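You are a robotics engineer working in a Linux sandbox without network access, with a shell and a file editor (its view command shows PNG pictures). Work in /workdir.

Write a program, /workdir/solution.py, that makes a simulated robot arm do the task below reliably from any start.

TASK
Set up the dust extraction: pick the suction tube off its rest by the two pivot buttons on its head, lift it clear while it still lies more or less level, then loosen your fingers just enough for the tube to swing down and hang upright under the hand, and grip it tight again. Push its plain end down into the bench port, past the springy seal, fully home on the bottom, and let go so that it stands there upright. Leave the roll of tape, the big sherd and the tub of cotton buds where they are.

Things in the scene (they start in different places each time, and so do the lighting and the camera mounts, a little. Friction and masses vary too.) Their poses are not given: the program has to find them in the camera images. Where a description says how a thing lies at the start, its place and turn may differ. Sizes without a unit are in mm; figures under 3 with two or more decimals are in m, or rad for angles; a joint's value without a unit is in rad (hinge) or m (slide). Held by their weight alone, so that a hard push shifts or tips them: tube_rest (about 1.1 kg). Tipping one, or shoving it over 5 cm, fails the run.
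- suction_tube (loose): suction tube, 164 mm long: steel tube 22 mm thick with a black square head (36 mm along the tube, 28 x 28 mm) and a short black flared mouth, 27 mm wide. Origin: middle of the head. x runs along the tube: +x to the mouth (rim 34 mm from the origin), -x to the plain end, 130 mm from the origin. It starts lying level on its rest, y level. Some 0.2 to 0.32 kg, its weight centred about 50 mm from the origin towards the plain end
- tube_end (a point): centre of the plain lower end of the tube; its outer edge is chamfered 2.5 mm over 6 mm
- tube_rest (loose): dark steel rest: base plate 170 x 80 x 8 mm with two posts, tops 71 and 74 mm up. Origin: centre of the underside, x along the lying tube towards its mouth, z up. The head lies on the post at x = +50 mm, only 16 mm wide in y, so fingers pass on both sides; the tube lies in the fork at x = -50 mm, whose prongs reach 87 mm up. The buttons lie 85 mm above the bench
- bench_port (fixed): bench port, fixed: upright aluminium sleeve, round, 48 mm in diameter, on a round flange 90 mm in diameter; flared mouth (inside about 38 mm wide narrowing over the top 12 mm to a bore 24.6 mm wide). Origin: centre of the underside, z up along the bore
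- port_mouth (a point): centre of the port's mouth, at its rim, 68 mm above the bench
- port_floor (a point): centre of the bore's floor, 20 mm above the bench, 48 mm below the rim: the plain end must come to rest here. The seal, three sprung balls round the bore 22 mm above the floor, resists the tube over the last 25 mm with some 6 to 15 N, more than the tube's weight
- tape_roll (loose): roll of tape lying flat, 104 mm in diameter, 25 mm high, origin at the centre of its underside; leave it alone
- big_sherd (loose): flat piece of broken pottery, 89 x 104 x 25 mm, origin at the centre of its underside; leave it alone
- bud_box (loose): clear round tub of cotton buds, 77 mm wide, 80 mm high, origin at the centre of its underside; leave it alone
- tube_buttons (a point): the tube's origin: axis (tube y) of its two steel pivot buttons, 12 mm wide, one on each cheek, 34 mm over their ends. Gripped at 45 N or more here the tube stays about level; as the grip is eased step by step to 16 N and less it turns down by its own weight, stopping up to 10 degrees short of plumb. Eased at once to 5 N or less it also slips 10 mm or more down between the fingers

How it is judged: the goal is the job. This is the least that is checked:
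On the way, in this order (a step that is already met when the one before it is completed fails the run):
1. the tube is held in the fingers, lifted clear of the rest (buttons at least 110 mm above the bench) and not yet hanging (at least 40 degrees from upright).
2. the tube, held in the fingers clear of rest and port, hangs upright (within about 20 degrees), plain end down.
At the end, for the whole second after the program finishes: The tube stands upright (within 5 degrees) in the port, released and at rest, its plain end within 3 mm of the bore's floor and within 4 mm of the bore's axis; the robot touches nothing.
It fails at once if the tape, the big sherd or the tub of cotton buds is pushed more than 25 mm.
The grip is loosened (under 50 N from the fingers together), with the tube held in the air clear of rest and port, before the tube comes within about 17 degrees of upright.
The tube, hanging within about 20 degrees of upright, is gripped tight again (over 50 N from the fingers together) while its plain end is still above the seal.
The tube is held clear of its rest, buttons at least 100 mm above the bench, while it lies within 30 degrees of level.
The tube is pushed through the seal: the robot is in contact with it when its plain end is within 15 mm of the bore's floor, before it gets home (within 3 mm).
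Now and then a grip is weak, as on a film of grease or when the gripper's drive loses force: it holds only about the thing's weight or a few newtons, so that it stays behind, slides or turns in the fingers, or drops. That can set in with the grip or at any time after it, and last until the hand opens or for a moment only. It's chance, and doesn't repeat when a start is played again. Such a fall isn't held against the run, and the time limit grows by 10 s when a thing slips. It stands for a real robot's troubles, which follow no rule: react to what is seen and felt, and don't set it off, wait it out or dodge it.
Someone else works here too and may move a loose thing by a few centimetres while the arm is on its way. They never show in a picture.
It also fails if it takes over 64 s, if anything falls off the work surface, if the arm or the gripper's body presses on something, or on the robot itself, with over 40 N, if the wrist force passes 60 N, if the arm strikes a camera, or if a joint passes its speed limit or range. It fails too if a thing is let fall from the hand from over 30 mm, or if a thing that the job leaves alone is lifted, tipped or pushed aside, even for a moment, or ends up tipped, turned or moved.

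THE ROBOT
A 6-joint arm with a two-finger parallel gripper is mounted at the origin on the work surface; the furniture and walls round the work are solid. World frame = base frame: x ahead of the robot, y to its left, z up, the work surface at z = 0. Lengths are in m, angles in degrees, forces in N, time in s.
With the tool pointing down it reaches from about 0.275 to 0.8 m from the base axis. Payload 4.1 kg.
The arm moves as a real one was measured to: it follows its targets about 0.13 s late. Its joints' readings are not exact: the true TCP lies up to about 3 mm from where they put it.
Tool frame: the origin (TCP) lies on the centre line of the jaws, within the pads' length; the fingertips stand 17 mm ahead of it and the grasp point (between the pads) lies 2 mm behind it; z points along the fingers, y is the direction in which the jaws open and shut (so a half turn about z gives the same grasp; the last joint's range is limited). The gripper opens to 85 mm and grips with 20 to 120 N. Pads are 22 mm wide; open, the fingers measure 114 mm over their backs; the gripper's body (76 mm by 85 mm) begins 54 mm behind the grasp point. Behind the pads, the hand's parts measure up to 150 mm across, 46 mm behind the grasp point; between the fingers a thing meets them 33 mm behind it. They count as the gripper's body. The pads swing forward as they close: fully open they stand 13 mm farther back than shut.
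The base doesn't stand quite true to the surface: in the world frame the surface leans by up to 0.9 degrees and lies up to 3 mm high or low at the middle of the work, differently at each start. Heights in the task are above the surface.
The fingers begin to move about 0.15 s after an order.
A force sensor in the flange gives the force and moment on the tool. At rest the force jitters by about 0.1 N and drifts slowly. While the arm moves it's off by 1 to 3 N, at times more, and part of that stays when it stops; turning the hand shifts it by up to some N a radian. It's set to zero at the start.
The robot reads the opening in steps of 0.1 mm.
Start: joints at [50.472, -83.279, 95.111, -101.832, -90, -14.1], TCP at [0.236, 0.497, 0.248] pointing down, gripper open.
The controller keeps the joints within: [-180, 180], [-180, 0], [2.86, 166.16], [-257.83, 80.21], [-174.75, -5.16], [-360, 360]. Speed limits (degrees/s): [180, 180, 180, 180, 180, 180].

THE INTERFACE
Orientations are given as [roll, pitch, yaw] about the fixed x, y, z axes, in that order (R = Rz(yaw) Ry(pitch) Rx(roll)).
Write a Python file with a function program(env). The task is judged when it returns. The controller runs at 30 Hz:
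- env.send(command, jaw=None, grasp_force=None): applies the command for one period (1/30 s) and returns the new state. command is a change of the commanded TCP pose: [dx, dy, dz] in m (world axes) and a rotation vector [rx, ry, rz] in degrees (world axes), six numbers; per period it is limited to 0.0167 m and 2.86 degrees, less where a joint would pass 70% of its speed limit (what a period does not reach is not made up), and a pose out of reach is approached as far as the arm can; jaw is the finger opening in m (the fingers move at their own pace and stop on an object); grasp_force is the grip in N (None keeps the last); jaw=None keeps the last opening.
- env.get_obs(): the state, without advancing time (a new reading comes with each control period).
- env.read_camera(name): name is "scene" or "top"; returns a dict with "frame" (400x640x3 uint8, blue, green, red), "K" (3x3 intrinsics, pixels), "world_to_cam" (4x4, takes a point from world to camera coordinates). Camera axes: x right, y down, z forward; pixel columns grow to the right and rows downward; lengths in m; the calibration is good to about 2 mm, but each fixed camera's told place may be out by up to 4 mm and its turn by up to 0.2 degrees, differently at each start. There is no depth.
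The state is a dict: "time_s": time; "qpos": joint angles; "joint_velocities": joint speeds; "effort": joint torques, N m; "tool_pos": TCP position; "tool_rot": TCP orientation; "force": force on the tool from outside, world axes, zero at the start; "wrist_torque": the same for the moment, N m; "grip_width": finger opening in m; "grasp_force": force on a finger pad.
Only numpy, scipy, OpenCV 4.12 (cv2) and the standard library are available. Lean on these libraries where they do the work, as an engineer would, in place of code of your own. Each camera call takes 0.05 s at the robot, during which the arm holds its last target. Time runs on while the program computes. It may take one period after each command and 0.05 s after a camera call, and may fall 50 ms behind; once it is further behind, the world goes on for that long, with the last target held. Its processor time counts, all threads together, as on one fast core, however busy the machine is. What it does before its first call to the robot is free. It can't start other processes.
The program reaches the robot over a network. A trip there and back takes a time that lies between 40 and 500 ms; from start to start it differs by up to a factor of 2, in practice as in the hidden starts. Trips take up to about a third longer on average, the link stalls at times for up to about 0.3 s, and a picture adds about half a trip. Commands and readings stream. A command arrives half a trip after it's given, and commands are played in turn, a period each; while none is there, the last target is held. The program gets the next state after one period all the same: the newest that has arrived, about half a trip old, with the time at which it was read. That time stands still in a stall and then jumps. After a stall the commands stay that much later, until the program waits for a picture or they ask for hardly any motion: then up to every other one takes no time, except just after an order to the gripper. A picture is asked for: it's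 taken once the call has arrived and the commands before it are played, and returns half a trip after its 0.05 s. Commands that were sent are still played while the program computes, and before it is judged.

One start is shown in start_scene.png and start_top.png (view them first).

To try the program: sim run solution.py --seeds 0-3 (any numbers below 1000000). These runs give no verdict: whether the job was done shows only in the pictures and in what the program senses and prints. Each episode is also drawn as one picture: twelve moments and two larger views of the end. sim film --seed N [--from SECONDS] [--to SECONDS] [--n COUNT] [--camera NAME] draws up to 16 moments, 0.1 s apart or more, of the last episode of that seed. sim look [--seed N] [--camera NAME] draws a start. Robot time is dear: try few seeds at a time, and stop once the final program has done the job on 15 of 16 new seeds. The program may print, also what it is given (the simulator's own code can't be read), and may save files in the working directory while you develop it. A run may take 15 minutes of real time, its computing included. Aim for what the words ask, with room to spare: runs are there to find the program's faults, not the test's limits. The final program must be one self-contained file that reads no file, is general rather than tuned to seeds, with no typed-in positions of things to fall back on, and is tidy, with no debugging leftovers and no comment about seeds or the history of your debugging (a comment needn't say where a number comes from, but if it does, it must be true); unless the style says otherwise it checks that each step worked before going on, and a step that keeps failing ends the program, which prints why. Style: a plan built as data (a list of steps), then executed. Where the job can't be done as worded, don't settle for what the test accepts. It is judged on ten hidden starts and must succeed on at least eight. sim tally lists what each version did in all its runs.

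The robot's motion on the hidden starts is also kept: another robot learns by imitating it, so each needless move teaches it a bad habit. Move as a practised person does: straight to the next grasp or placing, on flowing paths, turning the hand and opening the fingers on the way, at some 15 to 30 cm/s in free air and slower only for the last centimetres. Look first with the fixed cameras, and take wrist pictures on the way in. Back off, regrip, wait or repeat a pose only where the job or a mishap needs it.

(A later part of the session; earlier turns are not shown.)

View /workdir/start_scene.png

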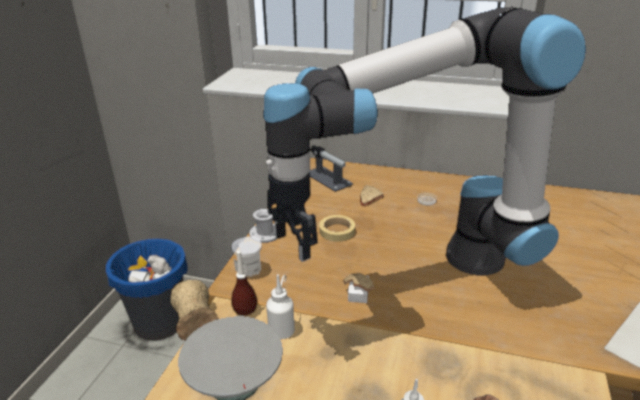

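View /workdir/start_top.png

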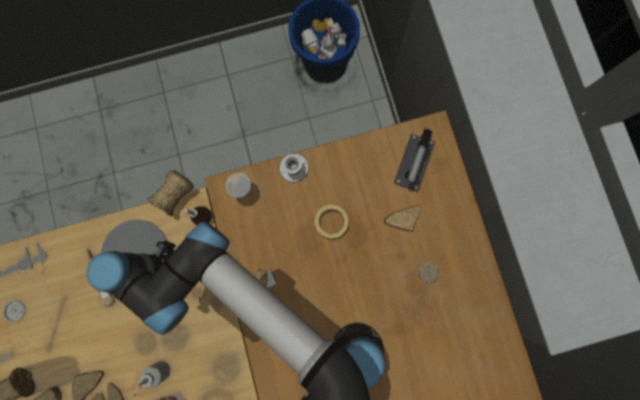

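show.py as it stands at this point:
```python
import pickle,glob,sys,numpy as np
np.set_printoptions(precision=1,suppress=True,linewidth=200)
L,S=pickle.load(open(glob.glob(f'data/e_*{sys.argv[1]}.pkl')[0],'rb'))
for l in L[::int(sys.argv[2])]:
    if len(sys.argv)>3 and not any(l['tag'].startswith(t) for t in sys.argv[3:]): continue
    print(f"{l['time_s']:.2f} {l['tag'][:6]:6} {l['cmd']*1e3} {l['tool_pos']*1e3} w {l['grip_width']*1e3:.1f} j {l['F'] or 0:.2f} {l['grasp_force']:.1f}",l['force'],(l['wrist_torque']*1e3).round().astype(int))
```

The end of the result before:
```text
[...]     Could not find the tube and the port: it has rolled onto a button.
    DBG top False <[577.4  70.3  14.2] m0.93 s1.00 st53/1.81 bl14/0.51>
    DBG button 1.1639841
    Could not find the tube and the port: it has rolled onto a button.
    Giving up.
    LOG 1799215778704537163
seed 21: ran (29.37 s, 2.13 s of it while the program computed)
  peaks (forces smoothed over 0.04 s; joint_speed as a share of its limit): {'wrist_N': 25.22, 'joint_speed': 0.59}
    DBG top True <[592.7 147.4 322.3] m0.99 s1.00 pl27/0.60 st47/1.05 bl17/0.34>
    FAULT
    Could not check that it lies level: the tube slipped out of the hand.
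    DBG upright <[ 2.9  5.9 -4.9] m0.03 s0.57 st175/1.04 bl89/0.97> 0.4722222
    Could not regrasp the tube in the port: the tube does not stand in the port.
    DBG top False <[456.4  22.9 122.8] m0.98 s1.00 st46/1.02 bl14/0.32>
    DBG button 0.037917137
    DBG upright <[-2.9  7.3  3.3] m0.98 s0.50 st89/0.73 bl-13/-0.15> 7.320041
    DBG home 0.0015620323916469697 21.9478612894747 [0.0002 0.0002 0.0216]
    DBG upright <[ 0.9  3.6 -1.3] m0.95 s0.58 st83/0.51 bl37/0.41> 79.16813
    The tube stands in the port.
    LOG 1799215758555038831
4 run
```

```bash
cd /workdir; python3 show.py 11622 1 | awk '{print $1,$2}' | uniq -f1 | tail -8;  python3 show.py 11622 30 roll | cut -c1-150 | head -16; python3 show.py 08052 3 move_ | cut -c1-150 | awk '$8+0<75 || 1' | tail -24; python3 show.py 37163 2 roll | cut -c1-150 | grep -A22 -m1 'j 3[0-9]'
```

View /workdir/pics/film_54_19.png

```text
9.49 withdr
13.18 reach_
15.62 look_a
16.32 move_i
24.51 withdr
30.04 reach_
33.00 look_a
33.59 roll_o
33.79 roll_o [ 463.1 -197.8  112.3] [ 463.1 -197.7  114.9] w 62.0 j 48.00 0.0 [1.7 0.8 0.7] [ 14  -5 -72]
34.79 roll_o [ 462.3 -198.4   55.4] [ 462.4 -198.4   67.6] w 48.0 j 48.00 0.0 [2.1 0.1 1. ] [ 19   1 -84]
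35.79 roll_o [ 462.3 -198.4   31. ] [ 462.3 -198.4   31. ] w 30.9 j 0.00 0.0 [ 2.1  0.8 -0.2] [  3   5 -78]
36.94 roll_o [ 464.3 -192.6  137.6] [ 462.8 -196.8  106.6] w 26.5 j 0.00 69.1 [ 2.2 -0.1 -3.8] [  2 142 -92]
37.94 roll_o [503.8 -76.1 198.2] [ 370.7 -201.7  196.4] w 26.5 j 0.00 69.1 [ 3.9 -1.  -2.7] [ 427 1428 -236]
38.94 roll_o [548.5  55.9 200. ] [ 266.3 -241.9  281.5] w 26.5 j 0.00 69.2 [ 5.1 -4.  -1. ] [1656 1445 -187]
39.94 roll_o [549.3  58.2  77.6] [ 234.6 -280.   250.2] w 26.5 j 0.00 69.2 [ 4.9 -4.4  1.9] [1838 1332 -102]
40.94 roll_o [549.3  58.2  34.6] [ 220.1 -295.6  174.9] w 26.5 j 0.00 69.2 [ 4.5 -3.3  0.3] [1809 1388  -85]
41.94 roll_o [549.3  58.2 203.8] [ 220.1 -295.6  207.4] w 26.5 j 0.00 69.2 [ 3.7 -3.7 -0.6] [1841 1425  -88]
42.94 roll_o [549.3  58.2 271.9] [ 220.1 -295.6  276.4] w 26.5 j 0.00 69.2 [ 4.  -2.1 -1.1] [1791 1398  -77]
43.94 roll_o [549.3  58.2 341.6] [ 220.1 -295.6  345.5] w 26.5 j 0.00 69.2 [ 4.6 -2.6 -0.6] [1781 1395  -88]
44.94 roll_o [549.3  58.2 410.3] [ 220.1 -295.6  414.2] w 26.5 j 0.00 69.2 [ 3.7 -2.7 -0.9] [1789 1395  -83]
45.94 roll_o [549.3  58.2 479.3] [ 220.1 -295.6  483.2] w 26.5 j 0.00 69.2 [ 3.1 -3.  -0.8] [1799 1389  -73]
46.94 roll_o [549.3  58.2 543.7] [ 220.  -295.6  547.3] w 26.5 j 0.00 69.2 [ 4.5 -3.5 -0.6] [1836 1395  -95]
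47.94 roll_o [549.3  58.2 608.2] [ 220.  -295.6  611.9] w 26.5 j 0.00 69.2 [ 3.8 -4.1 -0.8] [1819 1420 -127]
48.94 roll_o [549.3  58.2 672.5] [ 220.  -295.6  676.9] w 26.5 j 0.00 69.2 [ 3.  -3.  -0.1] [1797 1401 -101]
40.21 move_i [393.9  40.8 150. ] [383.4  36.2 149.7] w 19.2 j 0.00 67.7 [ 1.3  0.6 -4.8] [225 169  24]
40.32 move_i [401.   29.7 150. ] [383.4  24.8 149.8] w 19.2 j 0.00 67.8 [ 1.   0.3 -3.2] [348 157  34]
40.42 move_i [408.8  17.7 150. ] [382.7   1.9 149.8] w 19.2 j 0.00 67.9 [ 0.4  3.4 -3.6] [240 117  19]
40.51 move_i [416.6   5.6 150. ] [379.9 -27.1 149.8] w 19.2 j 0.00 67.8 [ 1.7  0.5 -2.7] [ 54 110   5]
40.62 move_i [424.4  -6.5 150. ] [373.4 -64.5 149.8] w 19.2 j 0.00 67.8 [ 0.7 -0.9 -5.1] [-49 140  -6]
40.72 move_i [432.1 -18.6 150. ] [364.1 -98.7 149.8] w 19.2 j 0.00 67.8 [ 0.5  0.3 -3.2] [-95 183  -4]
40.82 move_i [439.9 -30.6 150. ] [ 351.9 -131.6  149.8] w 19.2 j 0.00 67.7 [ 1.2  0.8 -4.9] [-108  234  -12]
40.92 move_i [447.7 -42.7 150. ] [ 336.9 -162.7  149.8] w 19.2 j 0.00 67.7 [ 3.6  0.8 -4.4] [-108  282  -21]
41.01 move_i [455.5 -54.8 150. ] [ 320.8 -189.3  149.8] w 19.2 j 0.00 67.7 [ 2.4 -1.3 -2.9] [-108  331  -12]
41.12 move_i [463.3 -66.8 150. ] [ 299.2 -218.1  149.8] w 19.2 j 0.00 67.7 [-2.  -0.7 -4.1] [-113  390   -7]
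41.21 move_i [471.  -78.9 150. ] [ 278.9 -239.9  149.8] w 19.2 j 0.00 67.7 [ 0.  -0.2 -4.9] [-73 443 -23]
41.31 move_i [478.8 -91.  150. ] [ 255.1 -260.6  149.8] w 19.2 j 0.00 67.6 [-0.  -1.3 -4.6] [-57 507 -17]
41.42 move_i [ 486.6 -103.1  150. ] [ 227.7 -279.3  149.9] w 19.2 j 0.00 67.6 [ 0.5 -4.3 -2.8] [ 15 566 -23]
41.52 move_i [ 494.4 -115.1  150. ] [ 202.  -288.5  147.4] w 19.2 j 0.00 87.0 [-0.8 59.8 -1.4] [15871   653  6072]
41.62 move_i [ 502.1 -127.2  150. ] [ 175.7 -299.   147.7] w 19.1 j 0.00 68.3 [-3.1 -4.6 -2.1] [ 124 1470 -355]
41.71 move_i [ 509.9 -139.3  150. ] [ 151.  -307.8  149.9] w 19.1 j 0.00 69.8 [-0.7 -2.  -5.7] [195 705 -43]
41.81 move_i [ 517.7 -151.3  150. ] [ 125.5 -310.3  150. ] w 19.1 j 0.00 69.8 [-1.7 -1.5 -3.2] [318 727 -56]
41.92 move_i [ 525.5 -163.4  150. ] [  99.7 -308.8  150.2] w 19.1 j 0.00 69.8 [ 1.1 -0.6 -4.1] [443 743 -55]
42.02 move_i [ 533.3 -175.5  150. ] [  78.3 -304.   150.3] w 19.1 j 0.00 69.8 [-1.  -3.3 -3.9] [556 730 -34]
42.12 move_i [ 541.  -187.6  150. ] [  60.  -296.4  150.4] w 19.1 j 0.00 69.8 [-0.6 -1.2 -4.1] [686 711 -52]
42.22 move_i [ 548.8 -199.6  150. ] [  45.3 -286.9  150.6] w 19.1 j 0.00 69.8 [-1.2 -2.3 -3.6] [803 666 -53]
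42.32 move_i [ 555.9 -210.7  150. ] [  34.8 -276.5  150.8] w 19.1 j 0.00 69.8 [-1.2  0.1 -2.3] [935 586 -46]
42.42 move_i [ 560.8 -218.3  150. ] [  28.6 -266.5  151. ] w 19.1 j 0.00 69.8 [-1.3 -0.3 -4.3] [1085  471  -36]
42.52 move_i [ 562.8 -221.3  150. ] [  26.5 -259.1  151. ] w 19.1 j 0.00 69.8 [-0.4  0.4 -3.1] [1198  291  -29]
20.83 roll_o [580.  -66.5  33.4] [580.  -65.3  30.9] w 26.6 j 32.59 75.8 [-1.1  1.   2.1] [  785   690 -1080]
20.90 roll_o [580.  -67.2  34.8] [579.9 -65.5  31.3] w 26.6 j 35.65 69.8 [ 3.  -0.4 -5.1] [2150  -39   -7]
20.97 roll_o [580.  -67.9  36.1] [579.9 -65.9  32.2] w 28.6 j 38.71 4.2 [ 4.3 -1.3 -4.4] [1834   27   71]
21.03 roll_o [580.  -68.6  37.5] [579.9 -66.6  33.4] w 31.5 j 41.76 0.5 [ 4.1 -1.1 -4.7] [1733   10  115]
21.10 roll_o [580.  -69.4  38.8] [579.9 -67.3  34.8] w 34.6 j 44.82 0.5 [ 5.3 -0.7 -3.7] [1776   62  104]
21.17 roll_o [580.  -70.1  40.2] [580.  -68.   36.2] w 37.6 j 47.88 0.0 [ 4.1 -0.5 -3.2] [1516   38   97]
21.23 roll_o [580.  -70.8  41.5] [580.  -68.7  37.7] w 40.7 j 50.94 0.0 [ 4.2 -1.2 -4.6] [1541   29   96]
21.30 roll_o [580.  -71.5  42.9] [580.  -69.4  39. ] w 43.8 j 54.00 0.0 [ 4.3  0.  -3.4] [1533   21   81]
21.37 roll_o [580.  -71.4  42.9] [580.  -70.2  40.4] w 46.8 j 54.00 0.0 [ 3.3 -0.9 -3.8] [1543   17   87]
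21.43 roll_o [580.  -70.7  42.9] [580.  -70.9  41.7] w 49.9 j 54.00 0.0 [ 4.   0.  -3.3] [1501   30   96]
21.50 roll_o [580.  -68.7  43.1] [580.  -71.2  42.5] w 53.0 j 54.00 0.0 [ 3.9  0.  -3.8] [1498   23   89]
21.57 roll_o [580.  -65.1  44. ] [580.  -71.   42.8] w 54.0 j 54.00 0.0 [ 4.  -0.4 -3.9] [1513   29   80]
21.63 roll_o [580.  -60.5  46.4] [580.  -69.9  42.9] w 54.0 j 54.00 0.0 [ 3.6 -1.  -3.9] [1509   15   88]
21.70 roll_o [580.  -56.   50.6] [579.9 -67.6  43.4] w 54.0 j 54.00 0.0 [ 4.3 -1.3 -4.1] [1536   43  107]
21.77 roll_o [580.  -52.2  55.9] [579.9 -64.   44.8] w 54.0 j 54.00 0.0 [ 4.3 -1.  -3.2] [1555   38   99]
21.83 roll_o [580.  -49.3  61.7] [579.9 -59.8  47.6] w 54.0 j 54.00 0.0 [ 5.4 -1.3 -3.8] [1586   33  108]
21.90 roll_o [580.  -46.9  67.8] [580.  -55.7  51.8] w 54.0 j 54.00 0.0 [ 2.6 -1.7 -2.7] [1583   34  104]
21.97 roll_o [580.  -44.9  74. ] [580.  -52.2  57. ] w 54.0 j 54.00 0.0 [ 3.5 -1.7 -4. ] [1576   24  109]
22.03 roll_o [580.  -43.3  80.3] [580.1 -49.2  62.7] w 54.0 j 54.00 0.0 [ 4.1 -0.4 -3. ] [1543   34   91]
22.10 roll_o [580.  -42.   86.7] [580.1 -46.8  68.7] w 54.0 j 54.00 0.0 [ 5.2 -0.6 -3.5] [1557   34  102]
22.17 roll_o [580.  -40.9  93.1] [580.1 -44.9  74.9] w 54.0 j 54.00 0.0 [ 4.7 -0.1 -1.5] [1520   30  105]
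22.23 roll_o [580.  -39.9  99.5] [580.1 -43.3  81.2] w 54.0 j 54.00 0.0 [ 3.7 -1.1 -3.1] [1547   39  111]
22.30 roll_o [580.  -39.2 106. ] [580.1 -41.9  87.5] w 54.0 j 54.00 0.0 [ 5.8 -1.  -4.4] [1535   30  105]
Traceback (most recent call last):
  File "/workdir/show.py", line 6, in <module>
    print(f"{l['time_s']:.2f} {l['tag'][:6]:6} {l['cmd']*1e3} {l['tool_pos']*1e3} w {l['grip_width']*1e3:.1f} j {l['F'] or 0:.2f} {l['grasp_force']:.1f}",l['force'],(l['wrist_torque']*1e3).round().astype(int))
    ~~~~~^^^^^^^^^^^^^^^^^^^^^^^^^^^^^^^^^^^^^^^^^^^^^^^^^^^^^^^^^^^^^^^^^^^^^^^^^^^^^^^^^^^^^^^^^^^^^^^^^^^^^^^^^^^^^^^^^^^^^^^^^^^^^^^^^^^^^^^^^^^^^^^^^^^^^^^^^^^^^^^^^^^^^^^^^^^^^^^^^^^^^^^^^^^^^^^^^^^^^^^^
BrokenPipeError: [Errno 32] Broken pipe
```

```text
The path /workdir/pics/film_54_19.png does not exist. Please provide a valid path.
```

```bash
cd /workdir && cat -n solution.py | sed -n 1,480p
```

```bash
cd /workdir && cat -n solution.py | sed -n 480,1000p
```

```bash
cd /workdir && cat ed.py wrap.py fault.py show.py; sim tally
```

```text
     1	"""Set up the dust extraction: take the suction tube off its rest, let it swing upright
     2	between the fingers, and push it home in the bench port.
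     3	
     4	Things are found by drawing a model of them into a camera picture and fitting its pose.
     5	The job is the list PLAN at the end of the file; program() executes it.
     6	"""
     7	import copy
     8	import itertools
     9	from collections import Counter, deque, namedtuple
    10	
    11	import cv2
    12	import numpy as np
    13	from scipy.interpolate import BPoly
    14	from scipy.optimize import least_squares
    15	from scipy.spatial.transform import Rotation
    16	
    17	cv2.setNumThreads(1)
    18	
    19	MM = 1e-3
    20	RATE = 30
    21	X, Y, UP = np.eye(3)
    22	
    23	REACH = (0.275, 0.8)
    24	REST_HEIGHT = 85 * MM       # of the buttons, with the tube on its rest
    25	BENCH_HEIGHT = 14 * MM      # of the buttons, with the tube lying on the bench
    26	TUBE_LENGTH = 130 * MM      # from the buttons to the plain end
    27	BUTTON_SPAN, HEAD_WIDTH, STEEL_WIDTH = 34 * MM, 28 * MM, 22 * MM
    28	PORT_RIM, PORT_FLOOR = 68 * MM, 20 * MM
    29	
    30	GRASP_DEPTH = 6 * MM        # buttons ahead of the TCP, so that the mouth swings clear of the palm
    31	HOVER = 65 * MM
    32	SWING_HEIGHT = PORT_RIM + 25 * MM + TUBE_LENGTH + GRASP_DEPTH
    33	JAW_OPEN, JAW_NARROW = 62 * MM, 48 * MM
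    34	CARRY_FORCE, PUSH_FORCE = 70.0, 40.0
    35	PAD_STIFFNESS = 27.5 / MM   # pad force per metre that the jaws are set short of what they hold
    36	ARM_STIFFNESS = 13.0 / MM
    37	FLANGE_BEHIND = 0.156       # from the TCP to the force sensor
    38	HOME_FORCE = 20.0           # more than the seal can resist with
    39	JAM_FORCE = 30.0
    40	TRIES = 4
    41	
    42	
    43	class Mishap(Exception):
    44	    """A step did not work: why, and which entry of REMEDIES to go on with."""
    45	
    46	    def __init__(self, why, remedy):
    47	        super().__init__(why)
    48	        self.remedy = remedy
    49	
    50	
    51	def turn(axis, degrees):
    52	    return Rotation.from_rotvec(np.radians(degrees) * axis).as_matrix()
    53	
    54	
    55	def hand_down(yaw):
    56	    return turn(UP, yaw) @ turn(X, 180)
    57	
    58	
    59	def yaw_of(direction):
    60	    return np.degrees(np.arctan2(direction[1], direction[0]))
    61	
    62	
    63	def half_turn_wrap(degrees):
    64	    return (degrees + 90) % 180 - 90
    65	
    66	
    67	def tool_pose(state):
    68	    return np.array(state["tool_pos"]), Rotation.from_euler("xyz", state["tool_rot"], degrees=True).as_matrix()
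    69	
    70	
    71	# ---------------------------------------------------------------- models
    72	# A model is a list of convex parts (paint, corner points), drawn in order. Sizes are in mm.
    73	
    74	def box(x, y, z):
    75	    return np.array(list(itertools.product(x, y, z))) * MM
    76	
    77	
    78	def disc(radius, *heights, x=0.0, y=0.0, corners=24):
    79	    a = np.linspace(0, 2 * np.pi, corners, endpoint=False)
    80	    return np.vstack([np.c_[x + radius * np.cos(a), y + radius * np.sin(a), np.full(corners, z)]
    81	                      for z in heights]) * MM
    82	
    83	
    84	def rod(*sections, z=0.0):
    85	    """A round part along x, from its (radius, x) sections."""
    86	    return np.vstack([disc(radius, x, y=z, corners=12)[:, [2, 0, 1]] for radius, x in sections])
    87	
    88	
    89	def slab(half_width, *outline):
    90	    """A flat part across x, from its (y, z) outline."""
    91	    return np.array([(side * half_width, y, z) for y, z in outline for side in (-1, 1)]) * MM
    92	
    93	
    94	def placed(parts, origin, rot=np.eye(3)):
    95	    return [(paint, points @ rot.T + origin) for paint, points in parts]
    96	
    97	
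    98	STEEL = [("steel", rod((8.5, -130), (11, -124), (11, -18)))]
    99	SHADING = [("upper", rod((3.5, -126), (3.5, -18), z=7)), ("lower", rod((3.5, -126), (3.5, -18), z=-7))]
   100	HEAD = [("black", box((-18, 18), (-14, 14), (-14, 14))), ("black", rod((11, 18), (13.5, 34)))]
   101	REST = [("plate", box((-135, 35), (-40, 40), (-85, -77))),
   102	        *[("bolt", disc(5, -76, x=x, y=y, corners=8)) for x in (-125, 25) for y in (-28, 28)],
   103	        ("post", box((-9, 9), (-8, 8), (-77, -14))), ("post", box((-106, -94), (-15, 15), (-77, 2)))]
   104	PORT = [("edge", disc(45, 0, 6)), ("flange", disc(45, 6)), ("sleeve", disc(24, 6, 64)),
   105	        ("edge", disc(30, 64, 68)), ("lip", disc(30, 68)), ("funnel", disc(19, 68))]
   106	
   107	# The hand opened to JAW_OPEN, in the tool frame.
   108	PALM = [("black", np.vstack([slab(14, (-15, -59), (15, -59)), slab(12, (-38, -83), (38, -83), (-38, -113), (38, -113))]))]
   109	LINKS = [("black", slab(6, (42.5, -28), (61.5, -35), (61.5, -46), (42.5, -39))),
   110	         ("black", slab(11, (61.5, -38), (51.5, -38), (66.5, -84), (56.5, -84))),
   111	         ("black", slab(13, (36, -29), (42, -35), (17.5, -63), (27.5, -69)))]
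   112	PAD = [("black", box((-11, 11), (31, 32), (-29, 8.5))), ("pad", box((-11, 11), (31, 37.5), (-29, 8.5))),
   113	       ("black", box((-5.5, 5.5), (37, 43.7), (-33, 4.3)))]
   114	
   115	
   116	def open_hand(near):
   117	    """The open hand as seen from its +y (near = 1) or -y (near = -1) side."""
   118	    return PALM + [(paint, points * [1, side, 1]) for side, pad in ((-near, PAD[::-1]), (near, PAD))
   119	                   for paint, points in pad + LINKS]
   120	
   121	
   122	def tube_in_hand(pivot, tilt, hand):
   123	    """Pose of the tube held at `pivot` (tool frame) by a hand, `tilt` degrees off the fingers' line."""
   124	    tcp, rot = hand
   125	    return tcp + rot @ pivot, rot @ turn(Y, 90 + tilt) @ turn(X, 180)
   126	
   127	
   128	def arm_capsules(state):
   129	    """Capsules (end, end, radius) round the arm and the hand."""
   130	    frame, frames = np.diag([-1.0, -1, 1, 1]), []
   131	    for q, d, a, twist in zip(state["qpos"], (0.1625, 0, 0, 0.1333, 0.0997, 0.0996),
   132	                              (0, -0.425, -0.3922, 0, 0, 0), (90, 0, 0, 90, -90, 0)):
   133	        link = np.eye(4)
   134	        link[:3, :3], link[:3, 3] = turn(UP, q) @ turn(X, twist), turn(UP, q) @ [a, 0, d]
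   135	        frame = frame @ link
   136	        frames.append(frame)
   137	    shoulder, elbow, wrist1, wrist2, wrist3, _ = (f[:3, 3] for f in frames)
   138	    side, down = frames[0][:3, 2], frames[3][:3, 2]
   139	    tcp, rot = tool_pose(state)
   140	    knuckle = state["grip_width"] / 2 + 0.008
   141	    return [(np.zeros(3), shoulder, 0.085), (shoulder, shoulder + 0.15 * side, 0.075),
   142	            (shoulder + 0.138 * side, elbow + 0.138 * side, 0.07), (elbow + 0.15 * side, elbow, 0.075),
   143	            (elbow, wrist1, 0.055), (wrist1 - 0.02 * side, wrist2, 0.056),
   144	            (wrist2 - 0.025 * down, wrist3, 0.056), (wrist3 - 0.025 * rot[:, 2], tcp - 0.09 * rot[:, 2], 0.052),
   145	            *[(tcp + rot @ [0, s * 0.045, -0.085], tcp + rot @ [0, s * knuckle, -0.04], 0.026) for s in (-1, 1)],
   146	            *[(tcp + rot @ [0, s * knuckle, -0.04], tcp + rot @ [0, s * knuckle, 0.004], 0.018) for s in (-1, 1)]]
   147	
   148	
   149	# ---------------------------------------------------------------- vision
   150	
   151	Fit = namedtuple("Fit", "x match shown shade relief")
   152	CELL = 4 * MM
   153	
   154	
   155	class View:
   156	    """A picture with its calibration, and a mask of the pixels that the arm leaves clear."""
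   157	
   158	    def __init__(self, shot, state, shift=(0.0, 0.0)):
   159	        self.image = shot["frame"].astype(np.float32)
   160	        self.hand = tool_pose(state)
   161	        K, T = np.asarray(shot["K"]), np.asarray(shot["world_to_cam"])
   162	        self.P, self.axes = K @ T[:3], T[:3, :3]
   163	        self.eye = -self.axes.T @ T[:3, 3]
   164	        self.shift(shift)
   165	        self.clear = np.ones(self.image.shape[:2], np.uint8)
   166	        for *ends, radius in arm_capsules(state):
   167	            outline = disc(radius / MM, 0) @ self.axes
   168	            self.hide([("arm", np.vstack([end + outline for end in ends]))], margin=0)
   169	        blue, green, red = cv2.split(cv2.GaussianBlur(self.image, (0, 0), 0.6))
   170	        self.wood = np.clip(((red - blue) / (red + blue + 25) - 0.12) / 0.14, 0, 1)
   171	        self.light = np.log((blue + green + red) / 3 + 15)
   172	
   173	    def for_bench(self, hidden_by=()):
   174	        """A copy for fitting grey things on the wood: colour counts for more, and shadows for less."""
   175	        view, grey = copy.copy(self), self.image.mean(2, keepdims=True)
   176	        view.image, view.clear = 0.4 * grey + 2 * (self.image - grey), self.clear.copy()
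   177	        view.hide(hidden_by)
   178	        return view
   179	
   180	    def shift(self, pixels):
   181	        self.P[:2] += np.outer(pixels, self.P[2])
   182	
   183	    def project(self, points):
   184	        h = points @ self.P[:, :3].T + self.P[:, 3]
   185	        return h[..., :2] / h[..., 2:]
   186	
   187	    def sample(self, layer, points):
   188	        return cv2.remap(layer, self.project(points).astype(np.float32), None, cv2.INTER_LINEAR)
   189	
   190	    def hide(self, parts, margin=2):
   191	        for _, points in parts:
   192	            hull = cv2.convexHull(self.project(points).round().astype(np.int32))
   193	            cv2.fillConvexPoly(self.clear, hull, 0)
   194	            cv2.polylines(self.clear, [hull], True, 0, 2 * margin + 1)
   195	
   196	    def plan(self, layer, grid, z):
   197	        """An image layer resampled on a grid (x and y of its cells) in the level plane at height z."""
   198	        x, y = grid
   199	        H = self.P @ [[CELL, 0, x[0, 0]], [0, CELL, y[0, 0]], [0, 0, z], [0, 0, 1]]
   200	        return cv2.warpPerspective(layer.astype(np.float32), H, x.shape[::-1],
   201	                                   flags=cv2.INTER_LINEAR | cv2.WARP_INVERSE_MAP)
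   202	
   203	    def coverage(self, parts, paints, corner, size, fine=4):
   204	        """How much of each pixel in a window each paint covers, blurred as the lens does."""
   205	        labels = np.zeros((size[1] * fine, size[0] * fine), np.uint8)
   206	        for paint, points in parts:
   207	            uv = ((self.project(points) - corner + 0.5) * fine - 0.5) * 16
   208	            cv2.fillConvexPoly(labels, cv2.convexHull(uv.round().astype(np.int32)), paints.index(paint) + 1, shift=4)
   209	        layers = [cv2.resize(cv2.compare(labels, k + 1, cv2.CMP_EQ), size, interpolation=cv2.INTER_AREA)
   210	                  for k in range(len(paints))]
   211	        return cv2.GaussianBlur(np.dstack(layers).astype(np.float32) / 255, (0, 0), 1.0).reshape(*size[::-1], -1)
   212	
   213	    def fit(self, model, start, spread=np.inf, before=None):
   214	        """Fit the parameters (mm, degrees) of model(x) to the picture, near `start` if `spread` is given.
   215	
   216	        The paints' colours are free. What lies behind the model is filled in from around it, with the
   217	        help of an earlier picture if there is one. `match` is the share of the contrast explained, `shown`
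   218	        the share of the model in view, `shade` each paint's brightness, `relief` that over the backdrop's.
   219	        """
   220	        x = np.array(start, float)
   221	        for _ in range(5):
   222	            parts = model(x)
   223	            paints = list(dict.fromkeys(paint for paint, _ in parts))
   224	            uv = self.project(np.vstack([points for _, points in parts]))
   225	            lo = np.maximum(uv.min(0).astype(int) - 9, 0)
   226	            hi = np.minimum(uv.max(0).astype(int) + 10, self.clear.shape[::-1])
   227	            if (hi - lo).min() < 10:
   228	                return Fit(x, 0.0, 0.0, {}, {})
   229	            size, window = tuple((hi - lo).tolist()), np.s_[lo[1]:hi[1], lo[0]:hi[0]]
   230	            image, clear = self.image[window], self.clear[window] > 0
   231	            body = self.coverage(parts, paints, lo, size).sum(2) > 0.5
   232	            if (body & clear).sum() < 20:
   233	                return Fit(x, 0.0, 0.0, {}, {})
   234	            near = cv2.distanceTransform((~body).astype(np.uint8), cv2.DIST_L2, 3) <= 2.5
   235	            known = 0.0 if before is None else before.image[window]
   236	            backdrop, doubt = fill_in(image - known, ~near & clear)
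   237	            doubt[cv2.erode(body.astype(np.uint8), np.ones((3, 3), np.uint8)) > 0] = 0
   238	            used = near & clear
   239	            seen, behind = image[used], (backdrop + known)[used]
   240	            weight = 1 / np.hypot(1, doubt[used] / 10)[:, None]
   241	
   242	            def paint_in(x):
   243	                cover = self.coverage(model(x), paints, lo, size)[used]
   244	                own = (seen - behind * (1 - cover.sum(1, keepdims=True))) * weight
   245	                cover = cover * weight
   246	                colours = np.linalg.solve(cover.T @ cover + 1e-3 * np.eye(len(paints)), cover.T @ own)
   247	                return (own - cover @ colours).ravel(), colours.mean(1), cover
   248	
   249	            def residual(step, base=x):
   250	                return np.r_[paint_in(base + step)[0], 8 * (base + step - start) / spread]
   251	
   252	            def slopes(step):
   253	                return np.array([residual(step + d) - residual(step - d) for d in np.eye(len(step))]).T / 2
   254	
   255	            step = least_squares(residual, np.zeros(len(x)), slopes, loss="soft_l1", f_scale=8.0,
   256	                                 x_scale=4.0, max_nfev=4, ftol=1e-3).x
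   257	            x = x + step
   258	            if np.abs(step).max() < 1:
   259	                break
   260	        left, shade, cover = paint_in(x)
   261	        relief = shade * cover.sum(0) / (behind.mean(1) @ cover + 1e-6)
   262	        return Fit(x, 1 - (left ** 2).sum() / (((seen - behind) * weight) ** 2).sum(),
   263	                   (body & clear).sum() / body.sum(), dict(zip(paints, shade)), dict(zip(paints, relief)))
   264	
   265	
   266	def fill_in(image, valid):
   267	    """The image continued smoothly from its valid pixels, and how much those disagree."""
   268	    def smooth(a):
   269	        return cv2.GaussianBlur(a, (0, 0), 1.8) + 1e-3 * cv2.GaussianBlur(a, (0, 0), 6)
   270	
   271	    valid = valid.astype(np.float32)
   272	    total = smooth(valid)[..., None] + 1e-9
   273	    mean, square = (smooth(a * valid[..., None]) / total for a in (image, image ** 2))
   274	    return mean, np.sqrt(np.maximum(square - mean ** 2, 0).mean(2))
   275	
   276	
   277	def make_grid(centre, half):
   278	    steps = np.arange(-round(half / CELL), round(half / CELL) + 1) * CELL
   279	    return np.meshgrid(centre[0] + steps, centre[1] + steps)
   280	
   281	
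   282	def within_reach(grid):
   283	    return (np.hypot(*grid) > REACH[0]) & (np.hypot(*grid) < REACH[1]) & (grid[0] > 0)
   284	
   285	
   286	def oblongs(yaw, half):
   287	    """A maker of masks: oblongs (from x, to x, half width, in mm) turned by `yaw` about a kernel's middle."""
   288	    x, y = np.moveaxis(np.dstack(make_grid((0, 0), half)) / MM @ turn(UP, yaw)[:2, :2], 2, 0)
   289	    return lambda x0, x1, half_width: (x > x0) & (x < x1) & (abs(y) < half_width)
   290	
   291	
   292	def bench_mask(view, grid):
   293	    """The cells that lie on the bench: the hull of the largest patch of wood."""
   294	    wood = (view.plan(view.wood, grid, 0) > 0.8).astype(np.uint8)
   295	    patches, _ = cv2.findContours(cv2.erode(wood, np.ones((3, 3))), cv2.RETR_EXTERNAL, cv2.CHAIN_APPROX_SIMPLE)
   296	    return cv2.fillConvexPoly(np.zeros_like(wood), cv2.convexHull(max(patches, key=cv2.contourArea)), 1)
   297	
   298	
   299	def mean_over(layer, region, minus=None):
   300	    """At each cell, the layer's mean over a region round it, less its mean over another."""
   301	    kernel = region / region.sum() - (0 if minus is None else minus / minus.sum())
   302	    return cv2.filter2D(layer, -1, kernel.astype(np.float32))
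   303	
   304	
   305	def peaks(score, grid, count=4):
   306	    """The best few well separated cells of a score map, as (row, column) indices."""
   307	    for _ in range(count):
   308	        at = np.unravel_index(score.argmax(), score.shape)
   309	        if score[at] == -np.inf:
   310	            return
   311	        yield at
   312	        score = np.where(np.hypot(grid[0] - grid[0][at], grid[1] - grid[1][at]) > 20 * MM, score, -np.inf)
   313	
   314	
   315	def port_model(x):
   316	    return placed(PORT, np.r_[x * MM, 0])
   317	
   318	
   319	def find_port(view):
   320	    """From above, the port is a grey disc on wood with a light lip round a dark bore."""
   321	    grid = make_grid((REACH[1] / 2, 0), REACH[1] * 0.6)
   322	    r = np.hypot(*make_grid((0, 0), 64 * MM)) / MM
   323	    grey = view.plan((1 - view.wood) * view.clear, grid, 6 * MM)
   324	    flange = mean_over(grey, (r > 33) & (r < 43), (r > 49) & (r < 61))
   325	    bore = mean_over(view.plan(view.light, grid, PORT_RIM - 4 * MM), (r > 19) & (r < 28), (r > 6) & (r < 15))
   326	    score = np.clip(flange, 0, 1) * np.clip(bore, 0, 0.3) * mean_over(grey, r < 43) ** 2 * within_reach(grid)
   327	    for at in peaks(score, grid):
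   328	        fit = view.fit(port_model, np.array([grid[0][at], grid[1][at]]) / MM)
   329	        if score[at] > 0.1 and fit.match > 0.7:
   330	            return fit
   331	    return None
   332	
   333	
   334	def lying_model(on_rest, askew=(0, 0, 0)):
   335	    """The lying tube at x = (x, y, yaw); `askew` is its rest's pose from where the tube would lie true."""
   336	    rest = placed(REST, np.r_[askew[:2], 0] * MM, turn(UP, askew[2])) if on_rest else []
   337	    z = REST_HEIGHT if on_rest else BENCH_HEIGHT
   338	    return lambda x: placed(rest + STEEL + HEAD, np.r_[x[:2] * MM, z], turn(UP, x[2]))
   339	
   340	
   341	def tube_candidates(view, on_rest, centre, half, yaws):
   342	    """Likely poses of the lying tube: a steel bar with a black head, over a dark plate if on its rest."""
   343	    grid, z = make_grid(centre, half + 0.15), REST_HEIGHT if on_rest else BENCH_HEIGHT
   344	    grey, light = (1 - view.wood) * view.clear, view.light - np.median(view.light[view.wood > 0.9])
   345	    steel = view.plan(grey * np.clip((light + 0.9) / 0.8, 0, 1), grid, z + 3 * MM)
   346	    blackness = grey * np.clip((-0.55 - light) / 0.45, 0, 1)
   347	    black, posts = view.plan(blackness, grid, z), view.plan(blackness, grid, z / 2)
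   348	    dark = view.plan(grey * np.clip((-0.1 - light) / 0.35, 0, 1), grid, 6 * MM)
   349	    allowed = within_reach(grid) & (np.maximum(abs(grid[0] - centre[0]), abs(grid[1] - centre[1])) < half)
   350	    grey_on_bench = view.plan(grey, grid, 8 * MM) * bench_mask(view, grid)
   351	    scores = []
   352	    for yaw in yaws:
   353	        oblong = oblongs(yaw, 0.152)
   354	        score = mean_over(steel, oblong(-126, -22, 7), oblong(-144, 20, 26) & ~oblong(-134, -14, 16))
   355	        score += 0.5 * mean_over(black, oblong(-16, 30, 11))
   356	        if on_rest:
   357	            score += 0.7 * mean_over(dark, oblong(-135, 35, 40), oblong(-150, 50, 55) & ~oblong(-139, 39, 44))
   358	            score += 0.3 * mean_over(posts, oblong(-8, 8, 8) | oblong(-106, -94, 12))
   359	        footing = mean_over(grey_on_bench, oblong(-135, 35, 40) if on_rest else oblong(-126, 30, 8))
   360	        scores.append(np.where(allowed & (footing > 0.4), score, -np.inf))
   361	    scores = np.array(scores)
   362	    for at in peaks(scores.max(0), grid):
   363	        yield np.array([grid[0][at] / MM, grid[1][at] / MM, yaws[scores[:, at[0], at[1]].argmax()]])
   364	
   365	
   366	def is_tube_from_above(fit):
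   367	    return (fit.match > 0.87 and fit.shown > 0.6 and fit.relief.get("plate", 0) < 0.8 and fit.relief["black"] < 0.6
   368	            and fit.shade["steel"] > max(1.8 * fit.shade["black"], 1.3 * fit.shade.get("plate", 0)))
   369	
   370	
   371	def is_tube_from_the_side(fit):
   372	    return (fit.match > 0.75 and fit.shown > 0.5
   373	            and fit.relief["black"] < 0.95 and fit.shade["steel"] > fit.shade["black"])
   374	
   375	
   376	def find_tube(view, on_rest):
   377	    """The lying tube, anywhere within reach, in a picture from above."""
   378	    starts = tube_candidates(view, on_rest, (REACH[1] / 2, 0), REACH[1] / 2, range(0, 360, 12))
   379	    return next(filter(is_tube_from_above, (view.fit(lying_model(on_rest), start) for start in starts)), None)
   380	
   381	
   382	def find_tube_again(view, on_rest, model, expected):
   383	    """The lying tube near its expected pose in a picture from the side; None if missing or in doubt."""
   384	    fit = view.fit(model, expected)
   385	    print("DBG fit", fit)
   386	    if is_tube_from_the_side(fit) and fit.match > 0.9 and (np.abs(fit.x - expected) < (12, 12, 4)).all():
   387	        return fit
   388	    starts = tube_candidates(view, on_rest, expected[:2] * MM, 0.08, expected[2] + np.arange(-32, 33, 8))
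   389	    fits = list(filter(is_tube_from_the_side, [fit, *(view.fit(model, start) for start in starts)]))
   390	    print("DBG fits", fits)
   391	    best = max(fits, key=lambda fit: fit.match, default=None)
   392	    rivals = [fit for fit in fits if fit.match > best.match - 0.015 and np.abs(fit.x - best.x).max() > 8]
   393	    return None if rivals else best
   394	
   395	
   396	def lies_button_up(view, pose):
   397	    """Whether a steel button shows on top of the black head of the tube on the bench."""
   398	    def light(xs, ys):
   399	        points = np.array(list(itertools.product(xs, ys, [30]))) * MM @ turn(UP, pose[2]).T
   400	        return view.sample(view.light, (points + np.r_[pose[:2] * MM, 0])[None])
   401	
   402	    print("DBG button", light((-3, 0, 3), (-3, 0, 3)).max() - light((-12, 12), (-4, 0, 4)).mean())
   403	    return light((-3, 0, 3), (-3, 0, 3)).max() > light((-12, 12), (-4, 0, 4)).mean() + 0.5
   404	
   405	
   406	def find_free_spot(view, near, leaning=False):
   407	    """Where the tube can be laid on bare bench: the place of its buttons and its yaw.
   408	
   409	    A hand `leaning` to the left needs room on that side, and the tube in line with the arm.
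   410	    """
   411	    grid = make_grid((REACH[1] / 2, 0), REACH[1] * 0.7)
   412	    edges = cv2.morphologyEx(view.light, cv2.MORPH_GRADIENT, np.ones((3, 3))) > 0.12
   413	    taken = 1 - view.plan((view.wood > 0.8) & ~edges & (view.clear > 0), grid, 10 * MM)
   414	    distance, radius, bearing = np.hypot(grid[0] - near[0], grid[1] - near[1]), np.hypot(*grid), yaw_of(grid)
   415	    allowed = (radius > REACH[0] + 0.12) & (radius < REACH[1] - 0.12) & (abs(bearing) < 26)     # clear of the walls
   416	    spots = []
   417	    for yaw in range(0, 360, 15):
   418	        oblong, heading = oblongs(yaw, 0.2), half_turn_wrap(yaw)
   419	        hand = oblongs(heading + 90, 0.2)(-45, 165, 40) if leaning else oblong(-45, 45, 80)
   420	        cost = (mean_over(taken, oblong(-150, 45, 40) | hand)
   421	                + 0.3 * mean_over(taken, oblong(-180, 70, 65)) + 0.02 * distance)
   422	        cost[~allowed | leaning & ((abs(bearing - heading) > 15) | (bearing > 10))] = np.inf
   423	        at = np.unravel_index(cost.argmin(), cost.shape)
   424	        spots.append((cost[at], grid[0][at], grid[1][at], yaw))
   425	    _, x, y, yaw = min(spots)
   426	    return np.array([x, y]), yaw
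   427	
   428	
   429	def calibrate_on_hand(view):
   430	    """Shift the view's calibration onto the open hand; returns the shift in pixels, or None."""
   431	    tcp, rot = view.hand
   432	    hand, below_wrist = open_hand(np.copysign(1, (view.eye - tcp) @ rot[:, 1])), copy.copy(view)
   433	    below_wrist.clear = np.ones_like(view.clear)
   434	    below_wrist.clear[:int(view.project(tcp + 66 * MM * UP)[1])] = 0
   435	
   436	    def moved(x):
   437	        return tcp + x @ view.axes[:2] * MM
   438	
   439	    fit = below_wrist.fit(lambda x: placed(hand, moved(x), rot), (0, 0), spread=4.0)
   440	    if fit.match < 0.7 or np.hypot(*fit.x) > 14:
   441	        return None
   442	    pixels = view.project(moved(fit.x)) - view.project(tcp)
   443	    view.shift(pixels)
   444	    return pixels
   445	
   446	
   447	def mouth_sticks_out(view, side):
   448	    """Whether the black mouth shows beside the fingers, as it does while the held tube lies level."""
   449	    def light(xs, zs):
   450	        points = np.array(list(itertools.product(side * np.array(xs), [0], zs))) * MM @ view.hand[1].T + view.hand[0]
   451	        return np.median(view.sample(view.light, points[None]))
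   452	
   453	    around = light((45, 55, 65), (-30, -15, 0, 15, 30))
   454	    mouth = min(light((21, 24), (z - 4, z, z + 4)) for z in (-2, 3, 8, 13))
   455	    print("DBG mouth", mouth - around)
   456	    return mouth < around - 0.3
   457	
   458	
   459	def find_upright_tube(view, before, hand, aheads, tilts):
   460	    """Fit the tube under a hand where the earlier picture has none: x = (pivot's tool x and z, tilt)."""
   461	    def pose(x):
   462	        return tube_in_hand(np.array([x[0], 0, x[1]]) * MM, x[2], hand)
   463	
   464	    change = view.image - before.image
   465	    probes = np.array([[(x, 0, z) for x in range(-110, -34, 3)] for z in (-19, -7, 0, 7, 19)]) * MM
   466	
   467	    def contrast(x):
   468	        origin, rot = pose(x)
   469	        rows = view.sample(change, probes @ rot.T + origin)
   470	        return min(np.abs(np.median(rows[1:4] - flank, axis=1)).mean() for flank in rows[::4])
   471	
   472	    along, _, tilt = max(itertools.product((-8, -4, 0, 4, 8), aheads[:1], tilts), key=contrast)
   473	    fits = [view.fit(lambda x: placed(STEEL + SHADING + HEAD, *pose(x)), (along, ahead, tilt),
   474	                     spread=np.array([4, 3, 20]), before=before) for ahead in aheads]
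   475	    fit = max(fits, key=lambda fit: fit.match)
   476	    print("DBG upright", fit, contrast(fit.x))
   477	    return fit if fit.match > 0.35 and contrast(fit.x) > 1.5 else None
   478	
   479	
   480	class Survey:
```

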